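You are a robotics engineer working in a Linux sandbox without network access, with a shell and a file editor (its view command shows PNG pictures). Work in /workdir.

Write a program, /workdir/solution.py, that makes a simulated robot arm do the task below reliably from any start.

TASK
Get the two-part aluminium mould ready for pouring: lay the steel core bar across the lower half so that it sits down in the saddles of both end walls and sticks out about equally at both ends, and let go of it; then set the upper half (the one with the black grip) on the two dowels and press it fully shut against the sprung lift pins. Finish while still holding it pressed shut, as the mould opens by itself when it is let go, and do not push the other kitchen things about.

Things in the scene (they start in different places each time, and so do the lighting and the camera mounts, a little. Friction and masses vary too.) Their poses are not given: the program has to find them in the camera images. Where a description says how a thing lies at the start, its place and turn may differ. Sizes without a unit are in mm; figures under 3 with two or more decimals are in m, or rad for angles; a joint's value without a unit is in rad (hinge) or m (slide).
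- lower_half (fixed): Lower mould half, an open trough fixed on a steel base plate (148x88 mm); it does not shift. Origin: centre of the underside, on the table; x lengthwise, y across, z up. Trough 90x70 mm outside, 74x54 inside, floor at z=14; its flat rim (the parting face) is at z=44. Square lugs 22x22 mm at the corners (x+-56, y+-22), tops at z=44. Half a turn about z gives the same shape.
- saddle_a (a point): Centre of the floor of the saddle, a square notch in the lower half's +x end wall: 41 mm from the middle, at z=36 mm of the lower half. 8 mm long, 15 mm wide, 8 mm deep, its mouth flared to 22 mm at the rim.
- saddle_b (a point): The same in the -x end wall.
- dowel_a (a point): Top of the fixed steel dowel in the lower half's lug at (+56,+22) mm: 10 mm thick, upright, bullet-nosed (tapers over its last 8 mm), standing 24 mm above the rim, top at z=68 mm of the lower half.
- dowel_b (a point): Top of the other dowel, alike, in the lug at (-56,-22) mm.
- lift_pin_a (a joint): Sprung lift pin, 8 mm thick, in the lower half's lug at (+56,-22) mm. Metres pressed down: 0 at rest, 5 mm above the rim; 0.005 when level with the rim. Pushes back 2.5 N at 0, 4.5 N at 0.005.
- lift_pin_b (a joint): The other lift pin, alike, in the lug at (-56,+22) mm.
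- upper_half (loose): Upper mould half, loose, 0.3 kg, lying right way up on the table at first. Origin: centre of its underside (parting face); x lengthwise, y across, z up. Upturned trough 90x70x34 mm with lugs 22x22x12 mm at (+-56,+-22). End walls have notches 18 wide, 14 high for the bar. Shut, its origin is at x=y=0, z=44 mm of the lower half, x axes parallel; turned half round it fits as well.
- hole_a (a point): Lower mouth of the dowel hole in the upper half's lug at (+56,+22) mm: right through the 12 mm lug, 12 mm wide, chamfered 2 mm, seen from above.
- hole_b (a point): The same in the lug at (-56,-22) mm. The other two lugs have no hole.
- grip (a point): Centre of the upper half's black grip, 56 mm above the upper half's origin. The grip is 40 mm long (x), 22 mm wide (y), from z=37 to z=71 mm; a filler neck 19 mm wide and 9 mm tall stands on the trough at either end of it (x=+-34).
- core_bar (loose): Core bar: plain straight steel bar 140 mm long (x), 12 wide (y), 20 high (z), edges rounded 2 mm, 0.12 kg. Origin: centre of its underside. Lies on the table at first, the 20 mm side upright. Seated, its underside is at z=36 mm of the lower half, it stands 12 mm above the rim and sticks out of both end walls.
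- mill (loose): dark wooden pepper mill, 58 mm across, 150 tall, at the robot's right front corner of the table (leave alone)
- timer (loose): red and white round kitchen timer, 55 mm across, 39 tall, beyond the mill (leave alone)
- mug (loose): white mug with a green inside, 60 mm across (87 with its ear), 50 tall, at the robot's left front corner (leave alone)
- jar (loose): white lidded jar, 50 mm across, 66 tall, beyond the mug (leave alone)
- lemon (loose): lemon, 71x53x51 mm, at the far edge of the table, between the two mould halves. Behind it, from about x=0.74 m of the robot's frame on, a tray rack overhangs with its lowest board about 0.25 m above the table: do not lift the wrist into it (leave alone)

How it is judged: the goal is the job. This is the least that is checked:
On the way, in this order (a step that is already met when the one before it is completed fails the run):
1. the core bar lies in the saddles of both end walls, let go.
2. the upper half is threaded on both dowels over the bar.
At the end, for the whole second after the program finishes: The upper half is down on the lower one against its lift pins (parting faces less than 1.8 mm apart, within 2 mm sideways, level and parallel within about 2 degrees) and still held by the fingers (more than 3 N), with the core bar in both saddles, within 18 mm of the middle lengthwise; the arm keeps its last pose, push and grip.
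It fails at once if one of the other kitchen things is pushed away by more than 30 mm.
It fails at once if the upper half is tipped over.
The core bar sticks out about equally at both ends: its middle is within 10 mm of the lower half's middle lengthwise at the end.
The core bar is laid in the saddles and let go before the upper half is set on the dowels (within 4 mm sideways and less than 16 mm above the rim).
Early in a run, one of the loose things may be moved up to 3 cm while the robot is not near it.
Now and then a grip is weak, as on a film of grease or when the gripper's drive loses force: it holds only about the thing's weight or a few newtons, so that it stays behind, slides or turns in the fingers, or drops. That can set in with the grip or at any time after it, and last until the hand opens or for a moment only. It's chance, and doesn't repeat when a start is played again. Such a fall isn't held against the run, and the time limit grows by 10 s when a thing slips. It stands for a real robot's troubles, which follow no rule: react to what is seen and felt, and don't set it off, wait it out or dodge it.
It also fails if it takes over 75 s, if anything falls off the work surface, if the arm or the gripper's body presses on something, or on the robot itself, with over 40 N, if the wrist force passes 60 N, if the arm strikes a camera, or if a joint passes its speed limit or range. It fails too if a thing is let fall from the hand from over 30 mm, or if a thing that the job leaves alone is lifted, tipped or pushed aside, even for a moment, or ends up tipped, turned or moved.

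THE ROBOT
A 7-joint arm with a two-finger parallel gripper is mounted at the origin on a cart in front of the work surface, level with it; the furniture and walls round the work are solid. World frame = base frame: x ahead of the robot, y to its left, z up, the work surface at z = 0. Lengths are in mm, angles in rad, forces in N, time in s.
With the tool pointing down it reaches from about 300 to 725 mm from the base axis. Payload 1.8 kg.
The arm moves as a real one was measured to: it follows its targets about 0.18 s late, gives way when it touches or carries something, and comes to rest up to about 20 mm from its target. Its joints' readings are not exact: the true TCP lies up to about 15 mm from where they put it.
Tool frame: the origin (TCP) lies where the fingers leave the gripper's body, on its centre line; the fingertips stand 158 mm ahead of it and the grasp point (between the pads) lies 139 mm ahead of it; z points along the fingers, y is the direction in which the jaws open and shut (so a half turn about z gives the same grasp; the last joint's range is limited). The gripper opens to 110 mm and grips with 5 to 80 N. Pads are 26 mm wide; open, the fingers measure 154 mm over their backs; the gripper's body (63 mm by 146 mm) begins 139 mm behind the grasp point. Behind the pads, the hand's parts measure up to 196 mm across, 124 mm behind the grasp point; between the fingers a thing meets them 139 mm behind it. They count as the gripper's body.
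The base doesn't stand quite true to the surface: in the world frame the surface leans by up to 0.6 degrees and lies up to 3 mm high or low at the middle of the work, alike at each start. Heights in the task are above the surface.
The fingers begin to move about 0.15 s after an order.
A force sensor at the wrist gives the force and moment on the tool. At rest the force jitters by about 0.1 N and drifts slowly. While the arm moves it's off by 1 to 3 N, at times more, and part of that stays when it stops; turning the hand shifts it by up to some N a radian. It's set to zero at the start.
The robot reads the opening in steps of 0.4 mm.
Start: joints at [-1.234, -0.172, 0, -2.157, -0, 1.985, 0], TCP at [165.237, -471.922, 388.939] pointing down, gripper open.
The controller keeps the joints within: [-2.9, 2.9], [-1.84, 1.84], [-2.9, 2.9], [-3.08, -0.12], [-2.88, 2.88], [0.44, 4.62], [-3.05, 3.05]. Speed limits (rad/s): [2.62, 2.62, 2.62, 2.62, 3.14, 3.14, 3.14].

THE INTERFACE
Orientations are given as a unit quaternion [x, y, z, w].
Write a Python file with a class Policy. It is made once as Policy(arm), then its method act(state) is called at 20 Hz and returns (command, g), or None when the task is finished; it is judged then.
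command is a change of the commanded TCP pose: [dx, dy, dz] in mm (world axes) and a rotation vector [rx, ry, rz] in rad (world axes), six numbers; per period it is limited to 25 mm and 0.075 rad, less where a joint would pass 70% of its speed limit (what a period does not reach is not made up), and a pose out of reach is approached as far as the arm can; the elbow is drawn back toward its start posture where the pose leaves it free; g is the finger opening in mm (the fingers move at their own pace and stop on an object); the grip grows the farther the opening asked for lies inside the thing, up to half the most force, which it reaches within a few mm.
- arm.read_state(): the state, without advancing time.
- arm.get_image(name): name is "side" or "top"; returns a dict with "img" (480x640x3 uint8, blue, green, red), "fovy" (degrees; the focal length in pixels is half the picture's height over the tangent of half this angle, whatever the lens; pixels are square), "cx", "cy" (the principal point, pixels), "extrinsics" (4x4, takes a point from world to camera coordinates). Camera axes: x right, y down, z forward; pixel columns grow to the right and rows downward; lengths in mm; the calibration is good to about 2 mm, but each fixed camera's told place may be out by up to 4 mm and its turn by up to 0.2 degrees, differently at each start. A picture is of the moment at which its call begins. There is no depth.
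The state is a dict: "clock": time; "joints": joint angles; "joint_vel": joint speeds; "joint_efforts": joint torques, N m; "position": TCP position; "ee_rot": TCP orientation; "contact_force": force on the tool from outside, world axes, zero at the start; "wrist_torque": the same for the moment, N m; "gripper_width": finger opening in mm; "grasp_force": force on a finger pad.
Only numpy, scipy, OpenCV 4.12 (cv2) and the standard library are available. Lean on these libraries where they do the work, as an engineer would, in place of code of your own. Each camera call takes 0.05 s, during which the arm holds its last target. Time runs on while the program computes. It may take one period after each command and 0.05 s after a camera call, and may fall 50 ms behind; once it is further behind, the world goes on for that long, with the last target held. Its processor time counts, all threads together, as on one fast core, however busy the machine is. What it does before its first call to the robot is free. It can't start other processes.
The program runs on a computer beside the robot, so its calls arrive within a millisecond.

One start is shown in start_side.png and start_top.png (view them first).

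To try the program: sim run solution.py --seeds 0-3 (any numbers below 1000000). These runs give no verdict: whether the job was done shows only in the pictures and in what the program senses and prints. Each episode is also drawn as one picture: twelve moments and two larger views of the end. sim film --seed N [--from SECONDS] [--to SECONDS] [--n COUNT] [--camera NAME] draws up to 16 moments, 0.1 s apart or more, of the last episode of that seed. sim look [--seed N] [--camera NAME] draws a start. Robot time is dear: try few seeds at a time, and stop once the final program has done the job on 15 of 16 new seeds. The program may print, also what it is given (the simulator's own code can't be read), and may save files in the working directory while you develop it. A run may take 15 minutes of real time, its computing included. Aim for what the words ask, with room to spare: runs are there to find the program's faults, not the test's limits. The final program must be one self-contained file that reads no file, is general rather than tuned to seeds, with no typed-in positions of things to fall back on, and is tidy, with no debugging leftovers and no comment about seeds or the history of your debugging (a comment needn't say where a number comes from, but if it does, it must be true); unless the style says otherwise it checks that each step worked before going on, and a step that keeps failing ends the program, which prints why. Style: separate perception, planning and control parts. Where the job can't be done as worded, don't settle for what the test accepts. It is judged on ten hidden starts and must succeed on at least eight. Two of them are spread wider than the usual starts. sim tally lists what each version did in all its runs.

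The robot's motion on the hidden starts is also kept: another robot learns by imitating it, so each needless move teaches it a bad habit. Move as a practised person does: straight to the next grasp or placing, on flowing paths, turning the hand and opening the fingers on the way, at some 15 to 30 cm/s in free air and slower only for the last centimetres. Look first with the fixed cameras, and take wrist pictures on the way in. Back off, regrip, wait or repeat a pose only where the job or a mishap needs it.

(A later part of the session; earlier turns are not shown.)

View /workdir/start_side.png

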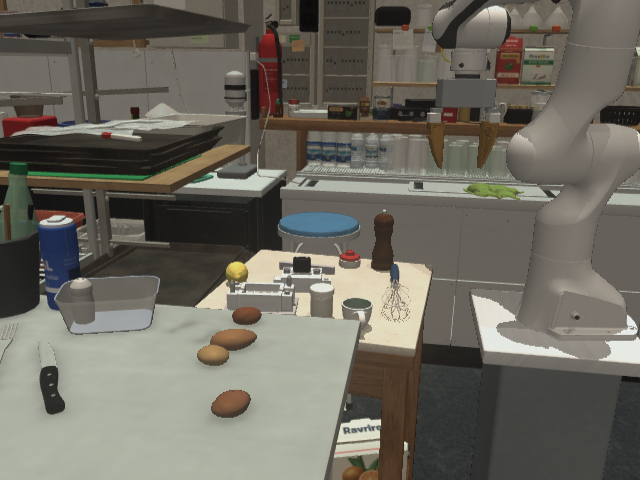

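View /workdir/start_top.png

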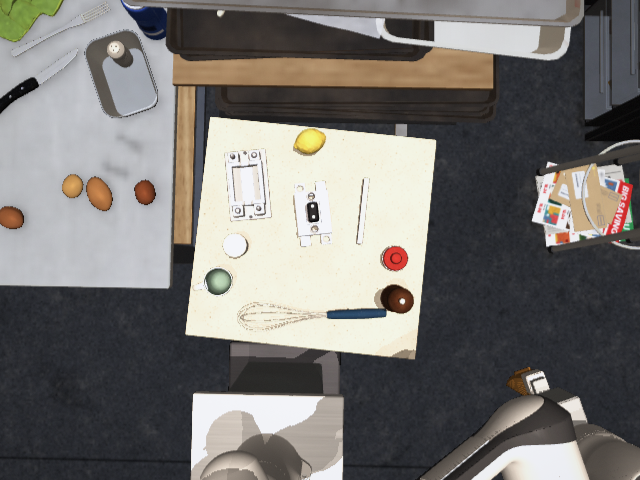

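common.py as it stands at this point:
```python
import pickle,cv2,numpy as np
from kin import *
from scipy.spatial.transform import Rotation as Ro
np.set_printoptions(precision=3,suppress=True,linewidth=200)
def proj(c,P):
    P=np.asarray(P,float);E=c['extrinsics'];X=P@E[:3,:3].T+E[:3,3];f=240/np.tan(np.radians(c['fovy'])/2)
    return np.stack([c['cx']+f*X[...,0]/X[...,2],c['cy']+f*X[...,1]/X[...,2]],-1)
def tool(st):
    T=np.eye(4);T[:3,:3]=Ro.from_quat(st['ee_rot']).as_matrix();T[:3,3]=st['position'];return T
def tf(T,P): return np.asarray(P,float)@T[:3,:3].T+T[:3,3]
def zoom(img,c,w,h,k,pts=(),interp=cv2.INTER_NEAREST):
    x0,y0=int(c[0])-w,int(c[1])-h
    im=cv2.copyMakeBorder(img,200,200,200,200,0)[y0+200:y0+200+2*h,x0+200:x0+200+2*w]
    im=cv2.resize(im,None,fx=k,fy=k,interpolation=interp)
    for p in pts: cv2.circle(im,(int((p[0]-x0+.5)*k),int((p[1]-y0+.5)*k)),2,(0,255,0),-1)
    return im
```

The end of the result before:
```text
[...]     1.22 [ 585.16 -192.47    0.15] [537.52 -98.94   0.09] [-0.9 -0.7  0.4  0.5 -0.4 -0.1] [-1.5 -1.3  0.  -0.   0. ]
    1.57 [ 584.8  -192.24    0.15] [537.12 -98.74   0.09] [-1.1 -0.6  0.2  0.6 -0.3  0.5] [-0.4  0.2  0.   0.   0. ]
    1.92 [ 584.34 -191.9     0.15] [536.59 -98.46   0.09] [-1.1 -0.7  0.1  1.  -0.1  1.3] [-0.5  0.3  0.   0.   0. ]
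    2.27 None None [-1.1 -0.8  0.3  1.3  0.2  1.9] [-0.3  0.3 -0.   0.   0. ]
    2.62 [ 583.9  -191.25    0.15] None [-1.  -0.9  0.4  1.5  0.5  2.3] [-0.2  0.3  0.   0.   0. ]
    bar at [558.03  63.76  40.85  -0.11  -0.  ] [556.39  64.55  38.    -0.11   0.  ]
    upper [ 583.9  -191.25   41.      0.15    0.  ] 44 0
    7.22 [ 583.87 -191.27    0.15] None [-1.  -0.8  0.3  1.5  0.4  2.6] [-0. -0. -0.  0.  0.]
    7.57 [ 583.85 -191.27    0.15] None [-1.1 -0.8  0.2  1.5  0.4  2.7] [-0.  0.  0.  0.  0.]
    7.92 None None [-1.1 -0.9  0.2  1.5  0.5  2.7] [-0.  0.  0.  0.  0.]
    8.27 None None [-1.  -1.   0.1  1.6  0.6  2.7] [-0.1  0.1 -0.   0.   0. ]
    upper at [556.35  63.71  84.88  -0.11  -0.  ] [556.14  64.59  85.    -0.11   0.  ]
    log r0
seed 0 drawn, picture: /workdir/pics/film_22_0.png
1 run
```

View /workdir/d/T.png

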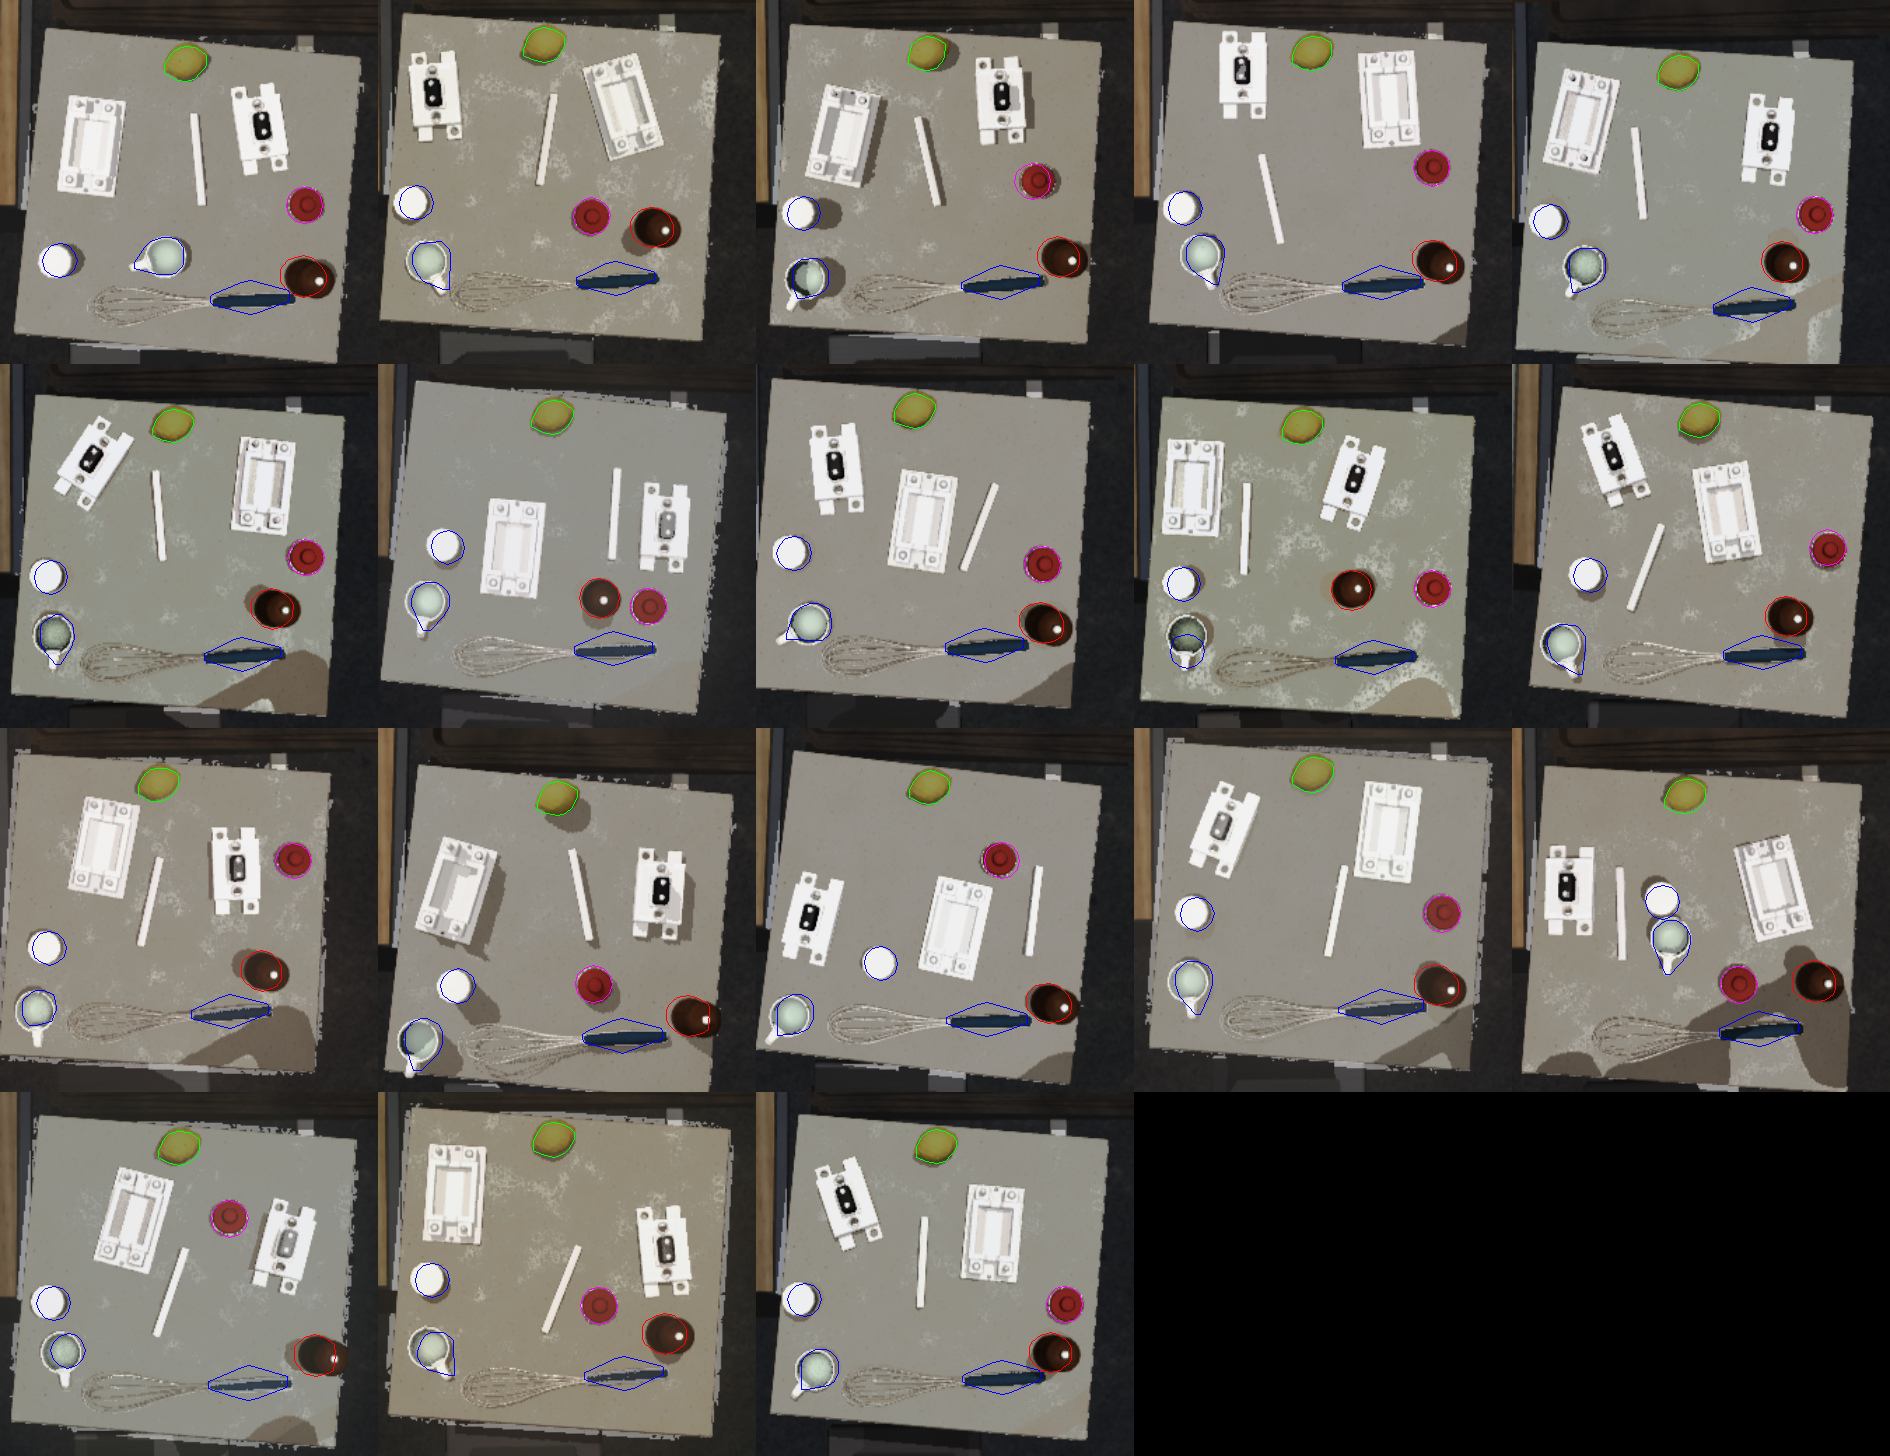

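View /workdir/pics/film_22_0.png

```bash
cd /workdir; cat > lg.py <<'E'
from common import *
import sys
np.set_printoptions(precision=1,suppress=True,linewidth=200,floatmode='fixed')
log,pics,sc=pickle.load(open(f'd/r{sys.argv[1]}.pkl','rb'));a,b,n=[float(x) for x in sys.argv[2:5]]
for l in log[::int(n)]:
    st=l['st']
    if a<=st['clock']<=b:print('%.2f'%st['clock'],l['pose'][:3],'e',(l['pose']-l['ref'])*[1,1,1,1e3,1e3],'roll %.0f'%(l['hand'][2,1]*1e3),'F',st['contact_force'],'M',st['wrist_torque']*100,'w %.1f gf %.1f g %.0f p %.1f cpu %.0f'%(st['gripper_width'],st['grasp_force'],l['g'],l['push'],l['cpu']*1e3),'Y'*int(l['y']))
E
python3 lg.py 0 0 20 2; cat > sv.py <<'E'
from common import *
import sys
log,pics,sc=pickle.load(open(f'd/r{sys.argv[1]}.pkl','rb'));A=[]
for c in pics:
    if c['name']=='side' and c['st']['clock']>1: A.append(zoom(c['img'],proj(c,tf(tool(c['st']),(0,0,160))),48,36,5));cv2.putText(A[-1],'%.2f'%c['st']['clock'],(5,20),0,.7,(0,255,0))
A=A[:20];A+=[A[0]*0]*(-len(A)%4)
cv2.imwrite('d/S.png',np.vstack([np.hstack(A[i:i+4]) for i in range(0,len(A),4)]))
E
python3 sv.py 0
```

View /workdir/d/S.png

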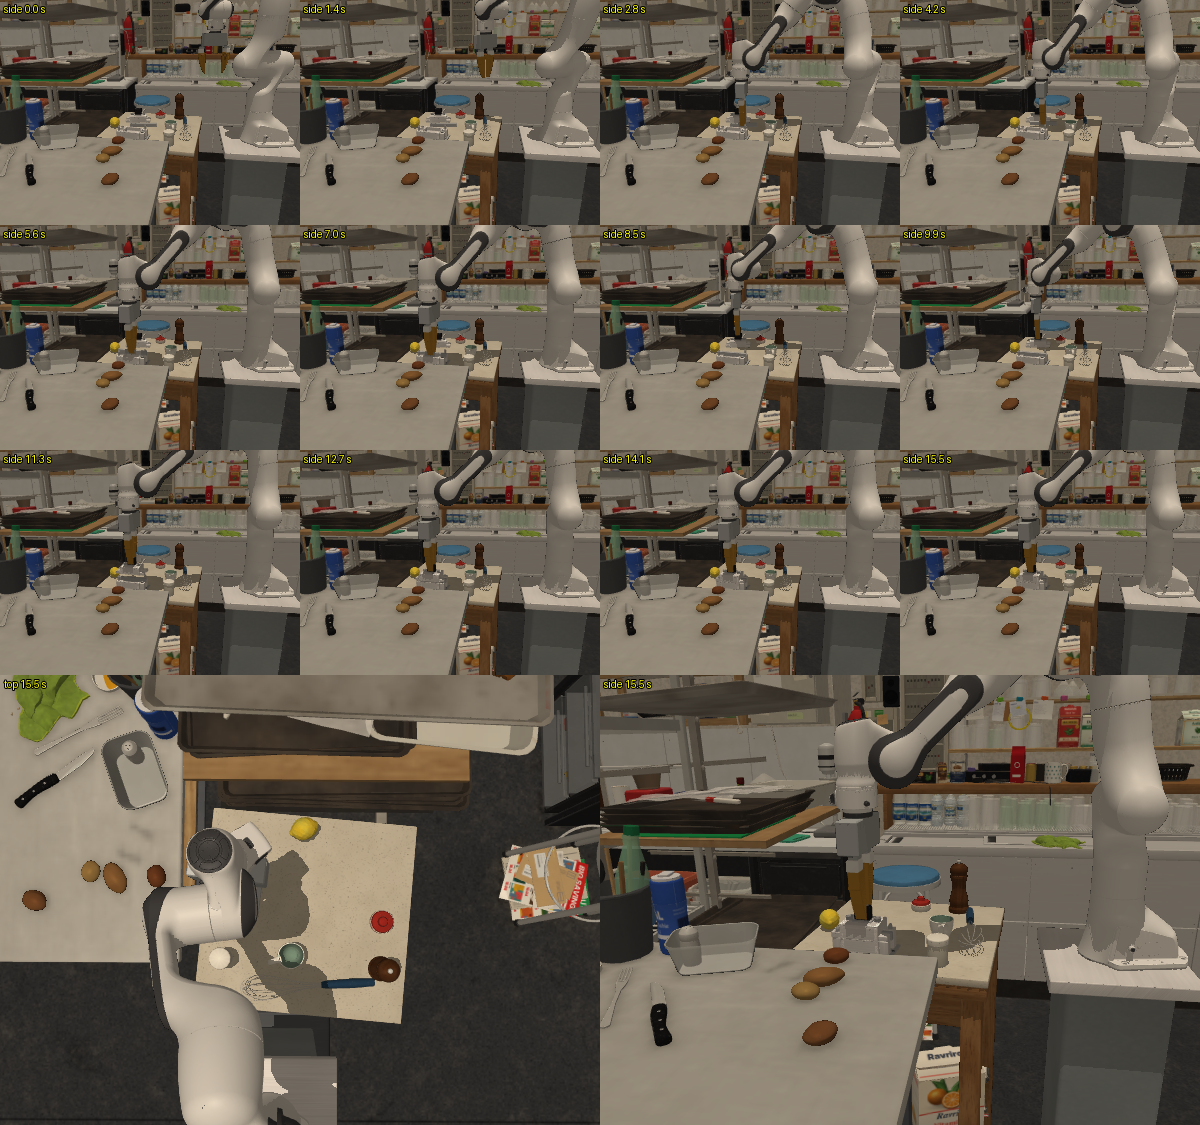

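```text
0.17 [ 172.3 -464.3  222.1] e [-0.0 -0.0  0.0  0.0 -0.0] roll 16 F [ 0.1 -0.0  0.1] M [-0.3  1.7 -0.0] w 110.4 gf 0.0 g 110 p 0.0 cpu 140 
0.27 [ 172.4 -464.2  222.1] e [ 0.0  0.0  0.0  0.2 -0.0] roll 15 F [-0.3 -0.2 -0.1] M [ 0.1 -1.8 -1.1] w 110.4 gf 0.0 g 34 p 0.0 cpu 1 
0.37 [ 171.3 -464.6  222.1] e [-1.0 -0.3 -0.0  2.0  0.1] roll 2 F [-1.1  0.0  0.2] M [-2.3 12.0  0.3] w 110.0 gf 0.0 g 34 p 0.0 cpu 1 
0.47 [ 175.6 -461.9  222.0] e [ 1.9  0.9 -0.1  5.5  0.5] roll -3 F [-0.7 -1.0 -0.4] M [-11.0   3.5   1.8] w 83.9 gf 0.0 g 34 p 0.0 cpu 1 
0.57 [ 183.1 -454.0  221.9] e [ 3.2  2.7 -0.2  7.4  1.9] roll -4 F [-0.7  0.1 -1.5] M [-8.8  1.0 -1.5] w 46.1 gf 0.0 g 34 p 0.0 cpu 1 
0.67 [ 193.6 -441.7  222.3] e [1.4 2.7 0.2 9.7 2.3] roll -6 F [-1.8 -0.3  0.3] M [-8.1 11.7  1.6] w 35.5 gf 0.0 g 34 p 0.0 cpu 1 
0.77 [ 209.9 -425.3  222.7] e [0.3 1.7 0.6 8.3 1.1] roll -5 F [-3.4 -0.6  1.6] M [-1.3  8.0  0.7] w 34.0 gf 0.0 g 34 p 0.0 cpu 1 
0.92 [ 238.9 -396.6  222.2] e [0.7 1.8 0.1 8.0 1.3] roll -6 F [-1.6 -0.5 -1.6] M [ 5.0 -1.5  1.6] w 34.0 gf 0.0 g 34 p 0.0 cpu 26 
1.02 [ 256.2 -378.6  222.0] e [-1.1  0.7 -0.2 -0.4  1.5] roll -7 F [-0.7  0.6 -0.4] M [ 6.5  3.7 -0.9] w 34.0 gf 0.0 g 34 p 0.0 cpu 1 
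1.12 [ 273.6 -361.1  222.1] e [-2.8 -0.9  0.0  2.3  0.9] roll -5 F [-3.9  0.1 -0.2] M [-0.7 17.0  2.9] w 34.0 gf 0.0 g 34 p 0.0 cpu 2 
1.27 [ 305.6 -330.6  222.3] e [ 0.5  1.0  0.2  4.7 -0.1] roll -5 F [-2.7  0.4 -0.1] M [8.3 0.1 0.1] w 34.0 gf 0.0 g 34 p 0.0 cpu 33 
1.37 [ 323.1 -312.2  222.1] e [-1.0  0.3 -0.1 -3.3  0.6] roll -8 F [-2.9  1.9 -1.0] M [11.6  8.2 -0.4] w 34.0 gf 0.0 g 34 p 0.0 cpu 1 
1.47 [ 339.9 -295.2  221.6] e [-3.2 -1.7 -0.2  1.1 -0.8] roll -5 F [-3.9 -1.2 -0.2] M [-3.0 20.1  3.2] w 34.0 gf 0.0 g 34 p 0.0 cpu 1 
1.62 [ 370.0 -265.8  214.3] e [-1.0 -0.3  0.1  2.5 -4.0] roll -7 F [-4.1  0.7  2.0] M [ 8.8 10.1  0.8] w 34.0 gf 0.0 g 34 p 0.0 cpu 25 
1.72 [ 388.2 -247.5  201.4] e [-1.4 -0.7  0.1 -5.4 -0.6] roll -7 F [-3.3  1.4  0.1] M [18.2 12.2  1.6] w 34.0 gf 0.0 g 34 p 0.0 cpu 2 
1.82 [ 406.0 -232.1  184.5] e [-2.5 -4.3  1.4 -3.4 -3.2] roll -4 F [-5.7 -1.6 -0.4] M [-10.7  30.2   2.6] w 34.0 gf 0.0 g 34 p 0.0 cpu 1 
1.97 [ 438.8 -198.4  152.7] e [ 1.9  0.7 -0.4 -1.6 -6.6] roll 5 F [-3.0 -1.9 -0.5] M [17.0  8.6  3.3] w 34.0 gf 0.0 g 34 p 0.0 cpu 23 
2.07 [ 453.6 -177.5  131.4] e [-2.3  2.5 -1.7 -2.5  2.8] roll 4 F [-4.6 -0.8 -1.5] M [28.2 18.8  4.6] w 34.0 gf 0.0 g 34 p 0.0 cpu 1 
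2.17 [ 468.7 -164.6  114.2] e [-6.2 -3.7  1.1 -4.6  3.5] roll -6 F [-7.5 -2.4 -1.0] M [-5.5 42.1  4.0] w 34.0 gf 0.0 g 34 p 0.0 cpu 2 
2.32 [ 504.3 -136.5   87.9] e [ 1.1 -4.3  4.8  6.1 -3.6] roll -7 F [-5.2 -0.7  2.8] M [-1.0  7.1  3.2] w 34.0 gf 0.0 g 34 p 0.0 cpu 43 
2.42 [ 521.0 -114.7   65.0] e [ 1.4  0.9  1.9  0.7 -0.5] roll 3 F [-4.3 -0.5 -0.4] M [27.3  9.1  5.6] w 34.0 gf 0.0 g 34 p 0.0 cpu 1 
2.52 [ 530.5 -104.0   43.3] e [-0.2  0.4 -0.3 -1.9  1.1] roll 1 F [-6.0 -2.0 -1.5] M [11.7 18.6  5.4] w 34.0 gf 0.0 g 34 p 0.0 cpu 1 
2.67 [537.5 -97.6  20.4] e [ 1.2  0.7 -1.0 -3.8 -0.3] roll 4 F [-5.2 -2.4 -1.3] M [ 3.6 14.7  5.5] w 34.0 gf 0.0 g 34 p 0.0 cpu 38 
2.77 [537.4 -97.0  12.1] e [ 1.1  1.2 -1.7 -2.8  1.7] roll 4 F [-5.5 -2.0 -1.7] M [ 0.9 26.9  5.6] w 34.0 gf 0.0 g 34 p 0.0 cpu 2 
2.87 [537.5 -97.7   8.5] e [ 1.2  0.4 -1.8 -3.2  1.9] roll 3 F [-6.1 -3.2 -0.3] M [-2.6 27.7  7.3] w 34.0 gf 0.0 g 34 p 0.0 cpu 2 
2.97 [537.7 -98.9   6.6] e [ 1.5 -0.8 -1.6 -4.5  1.4] roll 1 F [-5.7 -2.9  0.0] M [-7.8 23.9  5.7] w 34.0 gf 0.0 g 34 p 0.0 cpu 0 
3.07 [537.2 -99.1   5.2] e [ 1.1 -1.2 -1.2 -3.8  2.3] roll -1 F [-5.7 -2.8 -0.4] M [-2.9 25.6  3.7] w 34.0 gf 0.0 g 34 p 0.0 cpu 1 
3.17 [537.0 -98.9   4.5] e [ 1.0 -1.0 -0.9 -2.1  2.5] roll -3 F [-5.9 -2.9 -0.7] M [-0.8 26.6  5.2] w 34.0 gf 0.0 g 34 p 0.0 cpu 1 
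3.27 [537.1 -98.9   4.1] e [ 1.0 -1.1 -0.9 -1.1  2.6] roll -5 F [-5.7 -3.0 -0.2] M [-2.9 25.0  4.6] w 34.0 gf 0.0 g 0 p 0.0 cpu 1 
3.37 [537.0 -97.8   3.9] e [ 1.0  0.0 -1.1 -2.4  2.0] roll -1 F [-6.2 -3.5 -0.2] M [-4.5 24.8  5.1] w 34.0 gf 0.0 g 0 p 0.0 cpu 2 
3.47 [536.9 -96.5   4.0] e [ 0.9  1.4 -1.0 -0.7  0.7] roll 7 F [-6.3 -2.6 -0.4] M [ 2.2 25.0  6.3] w 24.9 gf 0.0 g 0 p 0.0 cpu 2 
3.57 [536.3 -98.1   4.6] e [ 0.3 -0.2 -0.4 -1.2  0.8] roll 4 F [-6.1 -3.4 -1.1] M [-8.2 24.9  5.0] w 9.8 gf 40.0 g 0 p 0.0 cpu 2 
3.67 [535.3 -99.2   4.3] e [-0.7 -1.3 -0.7 -1.2  2.3] roll 1 F [-6.4 -3.3 -1.3] M [-7.4 25.8  2.9] w 9.8 gf 40.0 g 0 p 0.0 cpu 3 
3.77 [535.5 -98.9   4.5] e [-0.5 -1.1 -0.5  1.5  2.5] roll -3 F [-6.0 -3.1 -1.3] M [-4.2 26.3  5.8] w 9.8 gf 40.0 g 0 p 0.0 cpu 2 
3.92 [535.6 -97.7   4.5] e [-0.4  0.2 -0.5  1.5  3.0] roll -4 F [-5.9 -2.8 -1.5] M [-4.0 25.3  5.1] w 9.8 gf 40.0 g 0 p -1.2 cpu 21 
4.02 [535.7 -96.4   4.6] e [-0.3  1.4 -0.4 -5.4  2.0] roll 1 F [-6.4 -2.4 -1.6] M [-0.5 29.7  5.0] w 9.8 gf 40.0 g 0 p -1.2 cpu 1 
4.12 [536.9 -96.2   7.1] e [ 0.9  1.7  0.8 -0.6 -2.7] roll 5 F [-5.5 -3.2 -2.1] M [ 0.7 21.6  3.4] w 9.8 gf 40.0 g 0 p -1.2 cpu 1 
4.22 [536.9 -97.6  14.0] e [ 0.9  0.2  2.1 -0.8 -4.3] roll 4 F [-5.6 -4.2 -1.7] M [-13.2  23.9   5.8] w 9.8 gf 40.0 g 0 p -1.2 cpu 2 
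4.37 [536.6 -91.0  32.4] e [-0.1  1.6  1.9 -0.8 -1.3] roll 2 F [-7.4 -4.4 -2.5] M [-27.4  37.1   5.1] w 9.8 gf 40.0 g 0 p -1.2 cpu 8 
4.47 [539.9 -77.3  48.3] e [ 1.6  2.3  0.8  3.2 -2.6] roll -0 F [-5.7 -2.8 -1.8] M [-16.6  20.4   5.6] w 9.8 gf 40.0 g 0 p -1.2 cpu 1 
4.57 [542.3 -57.7  62.8] e [ 1.3  0.7 -0.7 -5.1 -1.9] roll 0 F [-5.1 -3.7 -1.5] M [-18.9  25.0   4.4] w 9.8 gf 40.0 g 0 p -1.2 cpu 3 
4.67 [544.6 -32.1  74.4] e [ 0.3  0.1 -0.8 -8.1 -0.8] roll -0 F [-5.8 -4.1 -1.0] M [-5.2 30.1  5.1] w 9.8 gf 40.0 g 0 p -1.2 cpu 2 
4.82 [549.5   9.7  83.4] e [ 0.2  1.7  0.8 -6.7 -4.0] roll 0 F [-4.9 -1.2 -1.2] M [20.4 18.3  3.5] w 9.8 gf 40.0 g 0 p -1.2 cpu 1 
4.92 [550.3  31.9  85.1] e [-2.2 -1.1  2.1 -1.7 -3.6] roll 1 F [-5.5 -1.3 -0.7] M [14.9 29.7  3.9] w 9.8 gf 40.0 g 0 p -1.2 cpu 1 
5.02 [552.8  48.5  84.9] e [-2.0 -3.2  1.9 -5.0 -3.9] roll 0 F [-5.0 -1.8 -1.2] M [13.4 25.3  3.7] w 9.8 gf 40.0 g 0 p -1.2 cpu 1 
5.17 [555.6  64.6  81.4] e [-0.7  0.8 -0.7  2.0 -0.7] roll 3 F [-5.6 -1.7 -1.4] M [20.5 14.9  3.6] w 9.8 gf 40.0 g 0 p -1.2 cpu 8 
5.27 [555.0  66.5  77.0] e [-1.4  2.0 -1.4  3.0  3.7] roll 3 F [-5.6 -1.9 -1.1] M [11.1 34.5  2.8] w 9.8 gf 40.0 g 0 p -1.2 cpu 2 
5.37 [556.9  64.0  71.5] e [ 0.5 -0.5 -0.1  2.5  0.0] roll 2 F [-5.5 -2.0 -0.4] M [-0.6 18.8  3.2] w 9.8 gf 40.0 g 0 p -1.2 cpu 1 
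5.52 [556.9  62.0  59.4] e [ 0.5 -2.6 -0.2  0.7 -0.3] roll 1 F [-5.9 -3.1 -0.7] M [-6.2 22.8  5.6] w 9.8 gf 40.0 g 0 p -1.2 cpu 6 
5.62 [555.6  63.4  52.3] e [-0.8 -1.1 -0.7  1.3  2.2] roll 0 F [-6.2 -1.6 -1.6] M [ 3.3 31.5  3.7] w 9.8 gf 40.0 g 0 p -1.2 cpu 1 
5.72 [556.3  64.6  47.9] e [-0.1  0.1 -0.3  2.0  1.0] roll 0 F [-5.1 -2.3 -1.1] M [ 5.6 22.3  4.4] w 9.8 gf 40.0 g 0 p -1.2 cpu 2 Y
5.82 [557.1  64.2  44.2] e [ 0.7 -0.3  0.1  1.3 -0.2] roll 0 F [-5.2 -2.1 -1.0] M [ 3.5 19.5  1.5] w 9.8 gf 40.0 g 0 p -1.2 cpu 1 Y
5.97 [557.4  63.7  41.0] e [ 1.0 -0.9  1.6  0.8 -1.6] roll -0 F [-6.1 -2.6  3.1] M [-12.4  55.7   4.1] w 9.8 gf 40.0 g 0 p -1.2 cpu 3 Y
6.07 [557.5  63.9  40.9] e [ 1.1 -0.6  2.8  1.8 -2.3] roll -1 F [-6.1 -1.9  3.1] M [-0.4 53.6  3.8] w 9.8 gf 40.0 g 0 p -1.2 cpu 2 Y
6.17 [557.8  63.8  40.9] e [ 1.4 -0.7  2.9  2.2 -3.3] roll -2 F [-6.6 -1.7  5.2] M [13.0 66.4  3.7] w 9.8 gf 40.0 g 0 p -1.2 cpu 1 Y
6.32 [558.0  63.8  40.9] e [0.0 0.0 0.0 0.0 0.0] roll -4 F [-6.4 -1.9  5.6] M [ 9.1 69.5  0.7] w 9.8 gf 40.0 g 28 p 0.0 cpu 1 Y
6.42 [558.1  63.7  40.9] e [ 0.1 -0.1  0.0  0.4 -0.5] roll -5 F [-6.5 -1.4  4.9] M [18.7 68.9  1.4] w 9.8 gf 40.0 g 28 p 0.0 cpu 1 Y
6.52 [558.5  63.2  40.8] e [ 0.5 -0.5 -0.0  0.1 -1.5] roll -6 F [-5.8 -2.0 -0.4] M [ 5.2 26.0  3.6] w 18.5 gf 0.0 g 28 p 0.0 cpu 2 Y
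6.62 [558.4  62.0  40.5] e [ 0.4 -1.8 -0.4 -1.3 -1.3] roll -8 F [-5.5 -1.9 -0.3] M [-0.1 25.0  5.3] w 26.8 gf 0.0 g 28 p 0.0 cpu 11 
6.72 [558.5  61.5  40.4] e [ 0.4 -2.3 -0.5 -1.6 -1.5] roll -9 F [-5.4 -2.0 -0.3] M [ 0.5 23.4  5.1] w 28.0 gf 0.0 g 28 p 0.0 cpu 2 
6.82 [558.3  63.1  40.4] e [ 0.2 -0.7 -0.7 -2.6 -0.6] roll -5 F [-5.5 -2.0 -0.7] M [ 1.1 23.0  4.6] w 28.0 gf 0.0 g 28 p 0.0 cpu 1 
6.92 [558.5  65.1  42.4] e [ 0.5  1.3 -1.0  0.9 -0.8] roll 2 F [-5.9 -1.5 -0.5] M [ 7.6 22.6  4.4] w 28.0 gf 0.0 g 28 p 0.0 cpu 2 
7.02 [558.2  63.9  48.9] e [ 0.2  0.1 -0.7  1.3  0.0] roll 2 F [-5.8 -2.2 -1.0] M [-2.7 29.7  4.3] w 28.0 gf 0.0 g 28 p 0.0 cpu 1 
7.12 [558.8  62.3  59.2] e [ 0.8 -1.0  0.3  0.8  0.7] roll 3 F [-5.9 -0.8  0.3] M [ 7.4 25.8  3.6] w 28.0 gf 0.0 g 28 p 0.0 cpu 1 
7.27 [560.9  51.7  73.4] e [ 1.8 -1.4  0.3  5.1 -1.9] roll 2 F [-5.9  0.2  0.4] M [20.4 25.5  3.0] w 28.0 gf 0.0 g 28 p 0.0 cpu 16 
7.37 [561.6  35.6  78.4] e [ 0.7 -0.2 -0.4  1.7 -1.4] roll -0 F [-5.3 -0.9  0.6] M [13.6 28.0  4.1] w 28.0 gf 0.0 g 44 p 0.0 cpu 2 
7.47 [563.3  14.0  81.0] e [-0.0  2.7  0.1  8.9 -1.1] roll 1 F [-6.0  0.2 -0.5] M [17.1 21.6  4.0] w 28.0 gf 0.0 g 44 p 0.0 cpu 1 
7.62 [567.0 -30.2  84.1] e [-0.5 -1.2  3.1  8.7 -3.6] roll 1 F [-5.9 -3.0 -0.4] M [-9.1 26.2  3.1] w 43.1 gf 0.0 g 44 p 0.0 cpu 22 
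7.72 [569.4 -57.3  83.6] e [-0.7 -1.5  2.6  1.0 -4.3] roll 0 F [-6.2 -2.9 -0.3] M [-13.8  24.9   2.3] w 43.8 gf 0.0 g 44 p 0.0 cpu 1 
7.82 [571.6 -80.4  81.8] e [-1.2  2.3  0.8  7.2 -1.8] roll 1 F [-5.8 -1.1 -0.8] M [ 4.9 31.4  3.7] w 43.8 gf 0.0 g 44 p 0.0 cpu 3 
7.97 [ 577.2 -122.5   81.3] e [ 0.3  0.4  0.3  7.2 -1.4] roll 2 F [-5.8 -2.8  0.2] M [-3.7 24.7  4.5] w 43.8 gf 0.0 g 44 p 0.0 cpu 29 
8.07 [ 580.0 -150.3   81.2] e [ 0.4 -0.9  0.2 -0.3 -2.2] roll 0 F [-6.5 -3.7 -0.1] M [-27.5  25.1   4.0] w 43.8 gf 0.0 g 44 p 0.0 cpu 1 
8.17 [ 581.1 -169.6   80.2] e [-0.7  1.7 -0.8  2.2 -0.4] roll 1 F [-7.2 -4.3  0.1] M [-19.2  28.4   6.6] w 43.8 gf 0.0 g 44 p 0.0 cpu 1 
8.32 [ 583.1 -186.9   77.2] e [-0.5  1.8 -1.5 -0.8  0.6] roll 1 F [-6.1 -4.6  0.6] M [-20.2  23.5   4.7] w 43.8 gf 0.0 g 44 p 0.0 cpu 24 
8.42 [ 582.8 -191.2   72.2] e [-1.0 -0.0 -1.1 -2.7  3.3] roll 2 F [-6.8 -3.9  0.5] M [-12.8  28.8   5.4] w 43.8 gf 0.0 g 44 p 0.0 cpu 1 
8.52 [ 583.5 -191.9   65.1] e [-0.3 -0.7 -0.4 -3.2  1.8] roll 1 F [-6.3 -2.5  0.2] M [-1.3 22.2  4.3] w 43.8 gf 0.0 g 44 p 0.0 cpu 1 
8.62 [ 583.4 -191.9   57.0] e [-0.4 -0.7 -0.8 -3.4  1.7] roll 1 F [-5.9 -3.9 -0.9] M [-1.6 23.1  5.4] w 43.8 gf 0.0 g 44 p 0.0 cpu 5 
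8.72 [ 582.7 -191.8   50.5] e [-1.1 -0.6 -1.1 -3.5  3.6] roll 2 F [-6.1 -3.2 -0.1] M [-1.7 27.5  3.0] w 43.8 gf 0.0 g 44 p 0.0 cpu 1 
8.82 [ 583.2 -192.0   46.9] e [-0.6 -0.8 -0.8 -3.5  3.0] roll 1 F [-6.2 -3.0 -0.8] M [-3.0 26.9  5.1] w 43.8 gf 0.0 g 44 p 0.0 cpu 2 
8.92 [ 583.5 -192.1   44.5] e [-0.2 -0.9 -0.4 -3.4  2.6] roll 1 F [-6.3 -3.3  0.1] M [-5.9 27.6  5.3] w 43.8 gf 0.0 g 44 p 0.0 cpu 0 
9.02 [ 583.4 -191.7   42.4] e [-0.3 -0.6 -0.2 -2.9  2.6] roll 1 F [-6.5 -3.5 -0.1] M [-6.8 27.2  3.7] w 43.8 gf 0.0 g 44 p 0.0 cpu 0 
9.12 [ 583.7 -191.2   41.4] e [-0.1  0.0  0.1 -2.1  2.3] roll 1 F [-6.5 -3.5 -0.3] M [-4.5 27.7  6.5] w 43.8 gf 0.0 g 44 p 0.0 cpu 1 
9.22 [ 583.9 -190.9   41.2] e [ 0.1  0.3  0.2 -1.6  2.0] roll 1 F [-6.3 -3.5 -0.1] M [-3.8 26.9  6.3] w 43.8 gf 0.0 g 0 p 0.0 cpu 1 
9.32 [ 583.8 -190.8   41.1] e [ 0.1  0.3  0.1 -1.6  1.8] roll 1 F [-6.3 -3.4 -0.1] M [-5.7 26.5  7.0] w 43.8 gf 0.0 g 0 p 0.0 cpu 2 
9.42 [ 583.9 -190.8   41.0] e [ 0.1  0.3  0.0 -1.5  1.7] roll 1 F [-6.3 -3.6 -0.3] M [-16.6  32.8   9.0] w 20.0 gf 41.2 g 0 p 0.0 cpu 1 
9.52 [ 583.9 -190.8   41.0] e [ 0.1  0.3  0.0 -1.5  1.7] roll 1 F [-6.4 -3.4 -0.1] M [-1.5 27.1  8.2] w 20.0 gf 40.0 g 0 p 0.0 cpu 2 
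9.62 [ 583.9 -190.8   41.0] e [ 0.1  0.3  0.0 -1.5  1.7] roll 1 F [-6.4 -3.4  0.2] M [ 0.1 30.3  8.1] w 20.0 gf 40.0 g 0 p 0.0 cpu 3 
9.72 [ 583.9 -190.8   41.0] e [ 0.1  0.3  0.0 -1.5  1.7] roll 1 F [-6.5 -3.4  0.2] M [-1.5 32.9  7.7] w 20.0 gf 40.0 g 0 p 0.0 cpu 1 
9.92 [ 583.9 -190.8   41.0] e [ 0.1  0.3  0.0 -1.5  1.7] roll 1 F [-6.5 -3.4  0.3] M [-2.4 36.2  5.9] w 20.0 gf 40.0 g 0 p -2.9 cpu 4 
10.02 [ 584.1 -190.9   41.8] e [ 0.4  0.3 -0.5 -1.5  0.8] roll 1 F [-6.6 -3.0 -4.5] M [-2.9 27.9  4.9] w 20.0 gf 40.0 g 0 p -2.9 cpu 1 
10.12 [ 584.7 -190.8   46.8] e [ 0.9  0.3 -1.1 -1.2 -1.6] roll -0 F [-5.4 -3.7 -5.3] M [-12.6  23.3   4.8] w 20.0 gf 40.0 g 0 p -2.9 cpu 3 
10.27 [ 584.0 -183.5   66.6] e [ 0.8  2.4  0.0 -0.8 -0.1] roll 3 F [-7.2 -5.3 -4.6] M [-30.6  28.3   2.6] w 20.0 gf 40.0 g 0 p -2.9 cpu 7 
10.37 [ 584.0 -170.9   84.3] e [ 2.3  1.9  0.8  0.6 -1.4] roll 1 F [-5.2 -5.7 -3.4] M [-30.3  17.0   6.4] w 20.0 gf 40.0 g 0 p -2.9 cpu 3 
10.47 [ 581.8 -150.8   99.6] e [ 2.3  0.8  0.1 -4.5 -1.6] roll 0 F [-4.7 -4.1 -2.4] M [-32.5  15.8   7.2] w 20.0 gf 40.0 g 0 p -2.9 cpu 1 
10.62 [ 575.4 -108.7  114.5] e [ 0.2  3.3 -0.5 -5.9  0.9] roll 1 F [-5.6 -3.5 -2.3] M [ 5.5 32.3  7.0] w 20.0 gf 40.0 g 0 p -2.9 cpu 8 
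10.72 [572.0 -83.0 118.8] e [-0.3  2.2  0.2  0.5 -0.0] roll -0 F [-5.5 -2.6 -0.6] M [11.6 17.1  5.2] w 20.0 gf 40.0 g 0 p -2.9 cpu 3 
10.82 [567.7 -60.0 119.7] e [-1.7 -1.7  0.7 -6.5  2.6] roll -2 F [-6.5 -5.3 -2.8] M [-15.9  28.4   6.4] w 20.0 gf 40.0 g 0 p -2.9 cpu 1 
10.92 [564.7 -32.6 119.2] e [-1.8 -1.2  0.2 -8.7  2.5] roll -4 F [-4.7 -3.7 -3.3] M [-9.6 27.0  5.0] w 20.0 gf 40.0 g 0 p -2.9 cpu 1 
11.07 [560.6  11.0 118.4] e [-1.5  2.2 -0.6 -4.2  2.3] roll -3 F [-4.9 -0.3 -4.0] M [34.2 21.6  2.9] w 20.0 gf 40.0 g 0 p -2.9 cpu 1 
11.17 [557.9  32.1 118.5] e [-1.5 -1.7 -0.5 -0.1  2.5] roll -3 F [-7.1 -0.6 -3.7] M [18.0 26.5  5.2] w 20.0 gf 40.0 g 0 p -2.9 cpu 1 
11.27 [556.9  47.8 118.8] e [-0.6 -4.4 -0.2 -3.4  0.9] roll -2 F [-5.9 -1.4 -2.5] M [13.8 20.8  4.4] w 20.0 gf 40.0 g 0 p -2.9 cpu 1 
11.42 [555.7  62.8 118.1] e [-0.5 -1.2  0.5  3.2 -1.2] roll -1 F [-5.5 -1.2 -3.7] M [25.8 21.2  4.5] w 20.0 gf 40.0 g 0 p -2.9 cpu 1 
11.52 [555.2  64.6 116.4] e [-0.9  0.0  1.5  4.4 -1.7] roll -1 F [-5.8 -1.7 -3.1] M [ 6.4 27.5  3.7] w 20.0 gf 40.0 g 0 p -2.9 cpu 1 
11.62 [556.1  64.5 112.8] e [-0.0 -0.1  1.4  3.6 -3.0] roll 0 F [-5.8 -2.3 -2.5] M [ 1.7 21.2  3.7] w 20.0 gf 40.0 g 0 p -2.9 cpu 3 
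11.77 [556.5  64.6 105.3] e [ 0.3 -0.0 -0.5  3.3 -1.1] roll 1 F [-5.6 -2.3 -3.2] M [ 1.0 23.6  3.6] w 20.0 gf 40.0 g 0 p -2.9 cpu 9 
11.87 [556.3  64.3 101.0] e [ 0.2 -0.3 -0.9  3.1  0.5] roll 1 F [-6.0 -2.2 -3.5] M [ 0.8 25.1  4.5] w 20.0 gf 40.0 g 0 p -2.9 cpu 1 Y
11.97 [556.7  64.1  97.7] e [ 0.6 -0.5 -0.2  3.1 -0.2] roll 1 F [-5.4 -2.1 -3.1] M [ 1.3 35.5  3.5] w 20.0 gf 40.0 g 0 p -2.9 cpu 1 Y
12.12 [556.6  64.2  91.6] e [ 0.5 -0.4 -0.3  3.3 -0.8] roll 1 F [-5.2 -2.1 -2.8] M [ 1.7 22.9  2.7] w 20.0 gf 40.0 g 0 p -2.9 cpu 9 Y
12.22 [556.9  64.2  89.3] e [ 0.7 -0.4  1.2  3.3 -1.2] roll 1 F [-6.5 -1.8  1.6] M [ 5.5 66.7  4.8] w 20.0 gf 40.0 g 0 p -2.9 cpu 3 Y
12.32 [556.9  64.2  89.3] e [ 0.8 -0.4  3.7  3.5 -1.5] roll 1 F [-7.1 -1.8  2.3] M [ 3.4 86.4  3.0] w 20.0 gf 40.0 g 0 p -2.9 cpu 2 Y
12.42 [556.9  64.2  89.3] e [ 0.8 -0.4  4.3  3.5 -1.6] roll 0 F [-7.3 -1.5  2.4] M [10.8 86.3  3.9] w 20.0 gf 40.0 g 0 p -2.9 cpu 1 Y
12.57 [556.9  64.2  89.2] e [ 0.8 -0.4  4.2  3.7 -1.8] roll -0 F [-7.0 -1.5  2.5] M [ 8.0 84.2  1.9] w 20.0 gf 40.0 g 0 p -2.0 cpu 2 Y
12.67 [556.9  64.2  89.2] e [ 0.8 -0.4  4.2  3.8 -1.8] roll -1 F [-7.1 -1.4  2.6] M [20.1 82.0  1.9] w 20.0 gf 40.0 g 0 p -0.2 cpu 1 Y
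12.77 [556.9  64.2  89.1] e [ 0.7 -0.4  4.1  3.9 -1.9] roll -1 F [-6.6 -1.2  3.0] M [21.3 65.0  0.7] w 20.0 gf 40.0 g 0 p 1.6 cpu 1 Y
12.87 [556.8  64.2  88.4] e [ 0.6 -0.4  3.4  3.9 -2.5] roll -1 F [-6.1 -1.2  3.5] M [27.7 47.2 -0.2] w 20.0 gf 40.0 g 0 p 3.4 cpu 1 Y
12.97 [556.7  64.2  87.2] e [ 0.6 -0.4  2.2  4.1 -2.6] roll -2 F [-5.5 -1.4  4.5] M [31.1 36.6 -0.3] w 20.0 gf 40.0 g 0 p 5.2 cpu 3 Y
13.07 [556.7  64.2  86.0] e [ 0.6 -0.4  1.0  4.2 -1.9] roll -2 F [-5.2 -1.0  5.2] M [36.6 29.4 -1.0] w 20.0 gf 40.0 g 0 p 7.0 cpu 1 Y
13.17 [556.6  64.0  85.4] e [ 0.5 -0.6  0.4  4.0 -1.5] roll -2 F [-6.1 -0.7  7.6] M [64.2 52.4  3.6] w 20.0 gf 40.0 g 0 p 8.8 cpu 1 Y
13.27 [556.6  64.0  85.3] e [ 0.5 -0.5  0.3  4.2 -1.5] roll -3 F [-6.2 -1.3  9.0] M [40.4 52.7  3.6] w 20.0 gf 40.0 g 0 p 10.6 cpu 3 Y
13.37 [556.5  63.9  85.2] e [ 0.4 -0.7  0.2  4.2 -1.3] roll -3 F [-6.2 -1.2 10.9] M [48.3 48.1  1.0] w 20.0 gf 40.0 g 0 p 12.4 cpu 3 Y
13.47 [556.5  63.8  85.1] e [ 0.3 -0.8  0.1  4.2 -1.1] roll -4 F [-6.7 -1.2 12.8] M [48.4 57.5  3.2] w 20.0 gf 40.0 g 0 p 14.2 cpu 1 Y
13.57 [556.4  63.8  85.0] e [ 0.3 -0.8 -0.0  4.3 -1.0] roll -4 F [-6.9 -1.1 14.7] M [54.1 64.6  1.9] w 20.0 gf 40.0 g 0 p 15.1 cpu 1 Y
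13.67 [556.4  63.7  84.9] e [ 0.2 -0.8 -0.1  4.4 -1.0] roll -4 F [-6.9 -1.1 16.1] M [56.7 67.2  1.1] w 20.0 gf 40.0 g 0 p 15.1 cpu 3 Y
13.77 [556.4  63.7  84.9] e [ 0.2 -0.9 -0.1  4.5 -1.1] roll -5 F [-7.0 -1.1 16.6] M [57.5 72.3  0.2] w 20.0 gf 40.0 g 0 p 15.1 cpu 1 Y
13.87 [556.4  63.7  84.9] e [ 0.2 -0.9 -0.1  4.7 -1.1] roll -5 F [-7.2 -1.0 17.1] M [60.4 75.8 -0.8] w 20.0 gf 40.0 g 0 p 15.1 cpu 1 Y
13.97 [556.4  63.7  84.9] e [ 0.2 -0.9 -0.1  4.8 -1.2] roll -5 F [-7.4 -1.0 17.6] M [60.5 75.7 -0.6] w 20.0 gf 40.0 g 0 p 15.1 cpu 1 Y
14.07 [556.4  63.7  84.9] e [ 0.2 -0.9 -0.1  4.9 -1.2] roll -6 F [-7.3 -0.9 17.8] M [62.3 79.8 -2.3] w 20.0 gf 40.0 g 0 p 15.1 cpu 10 Y
```

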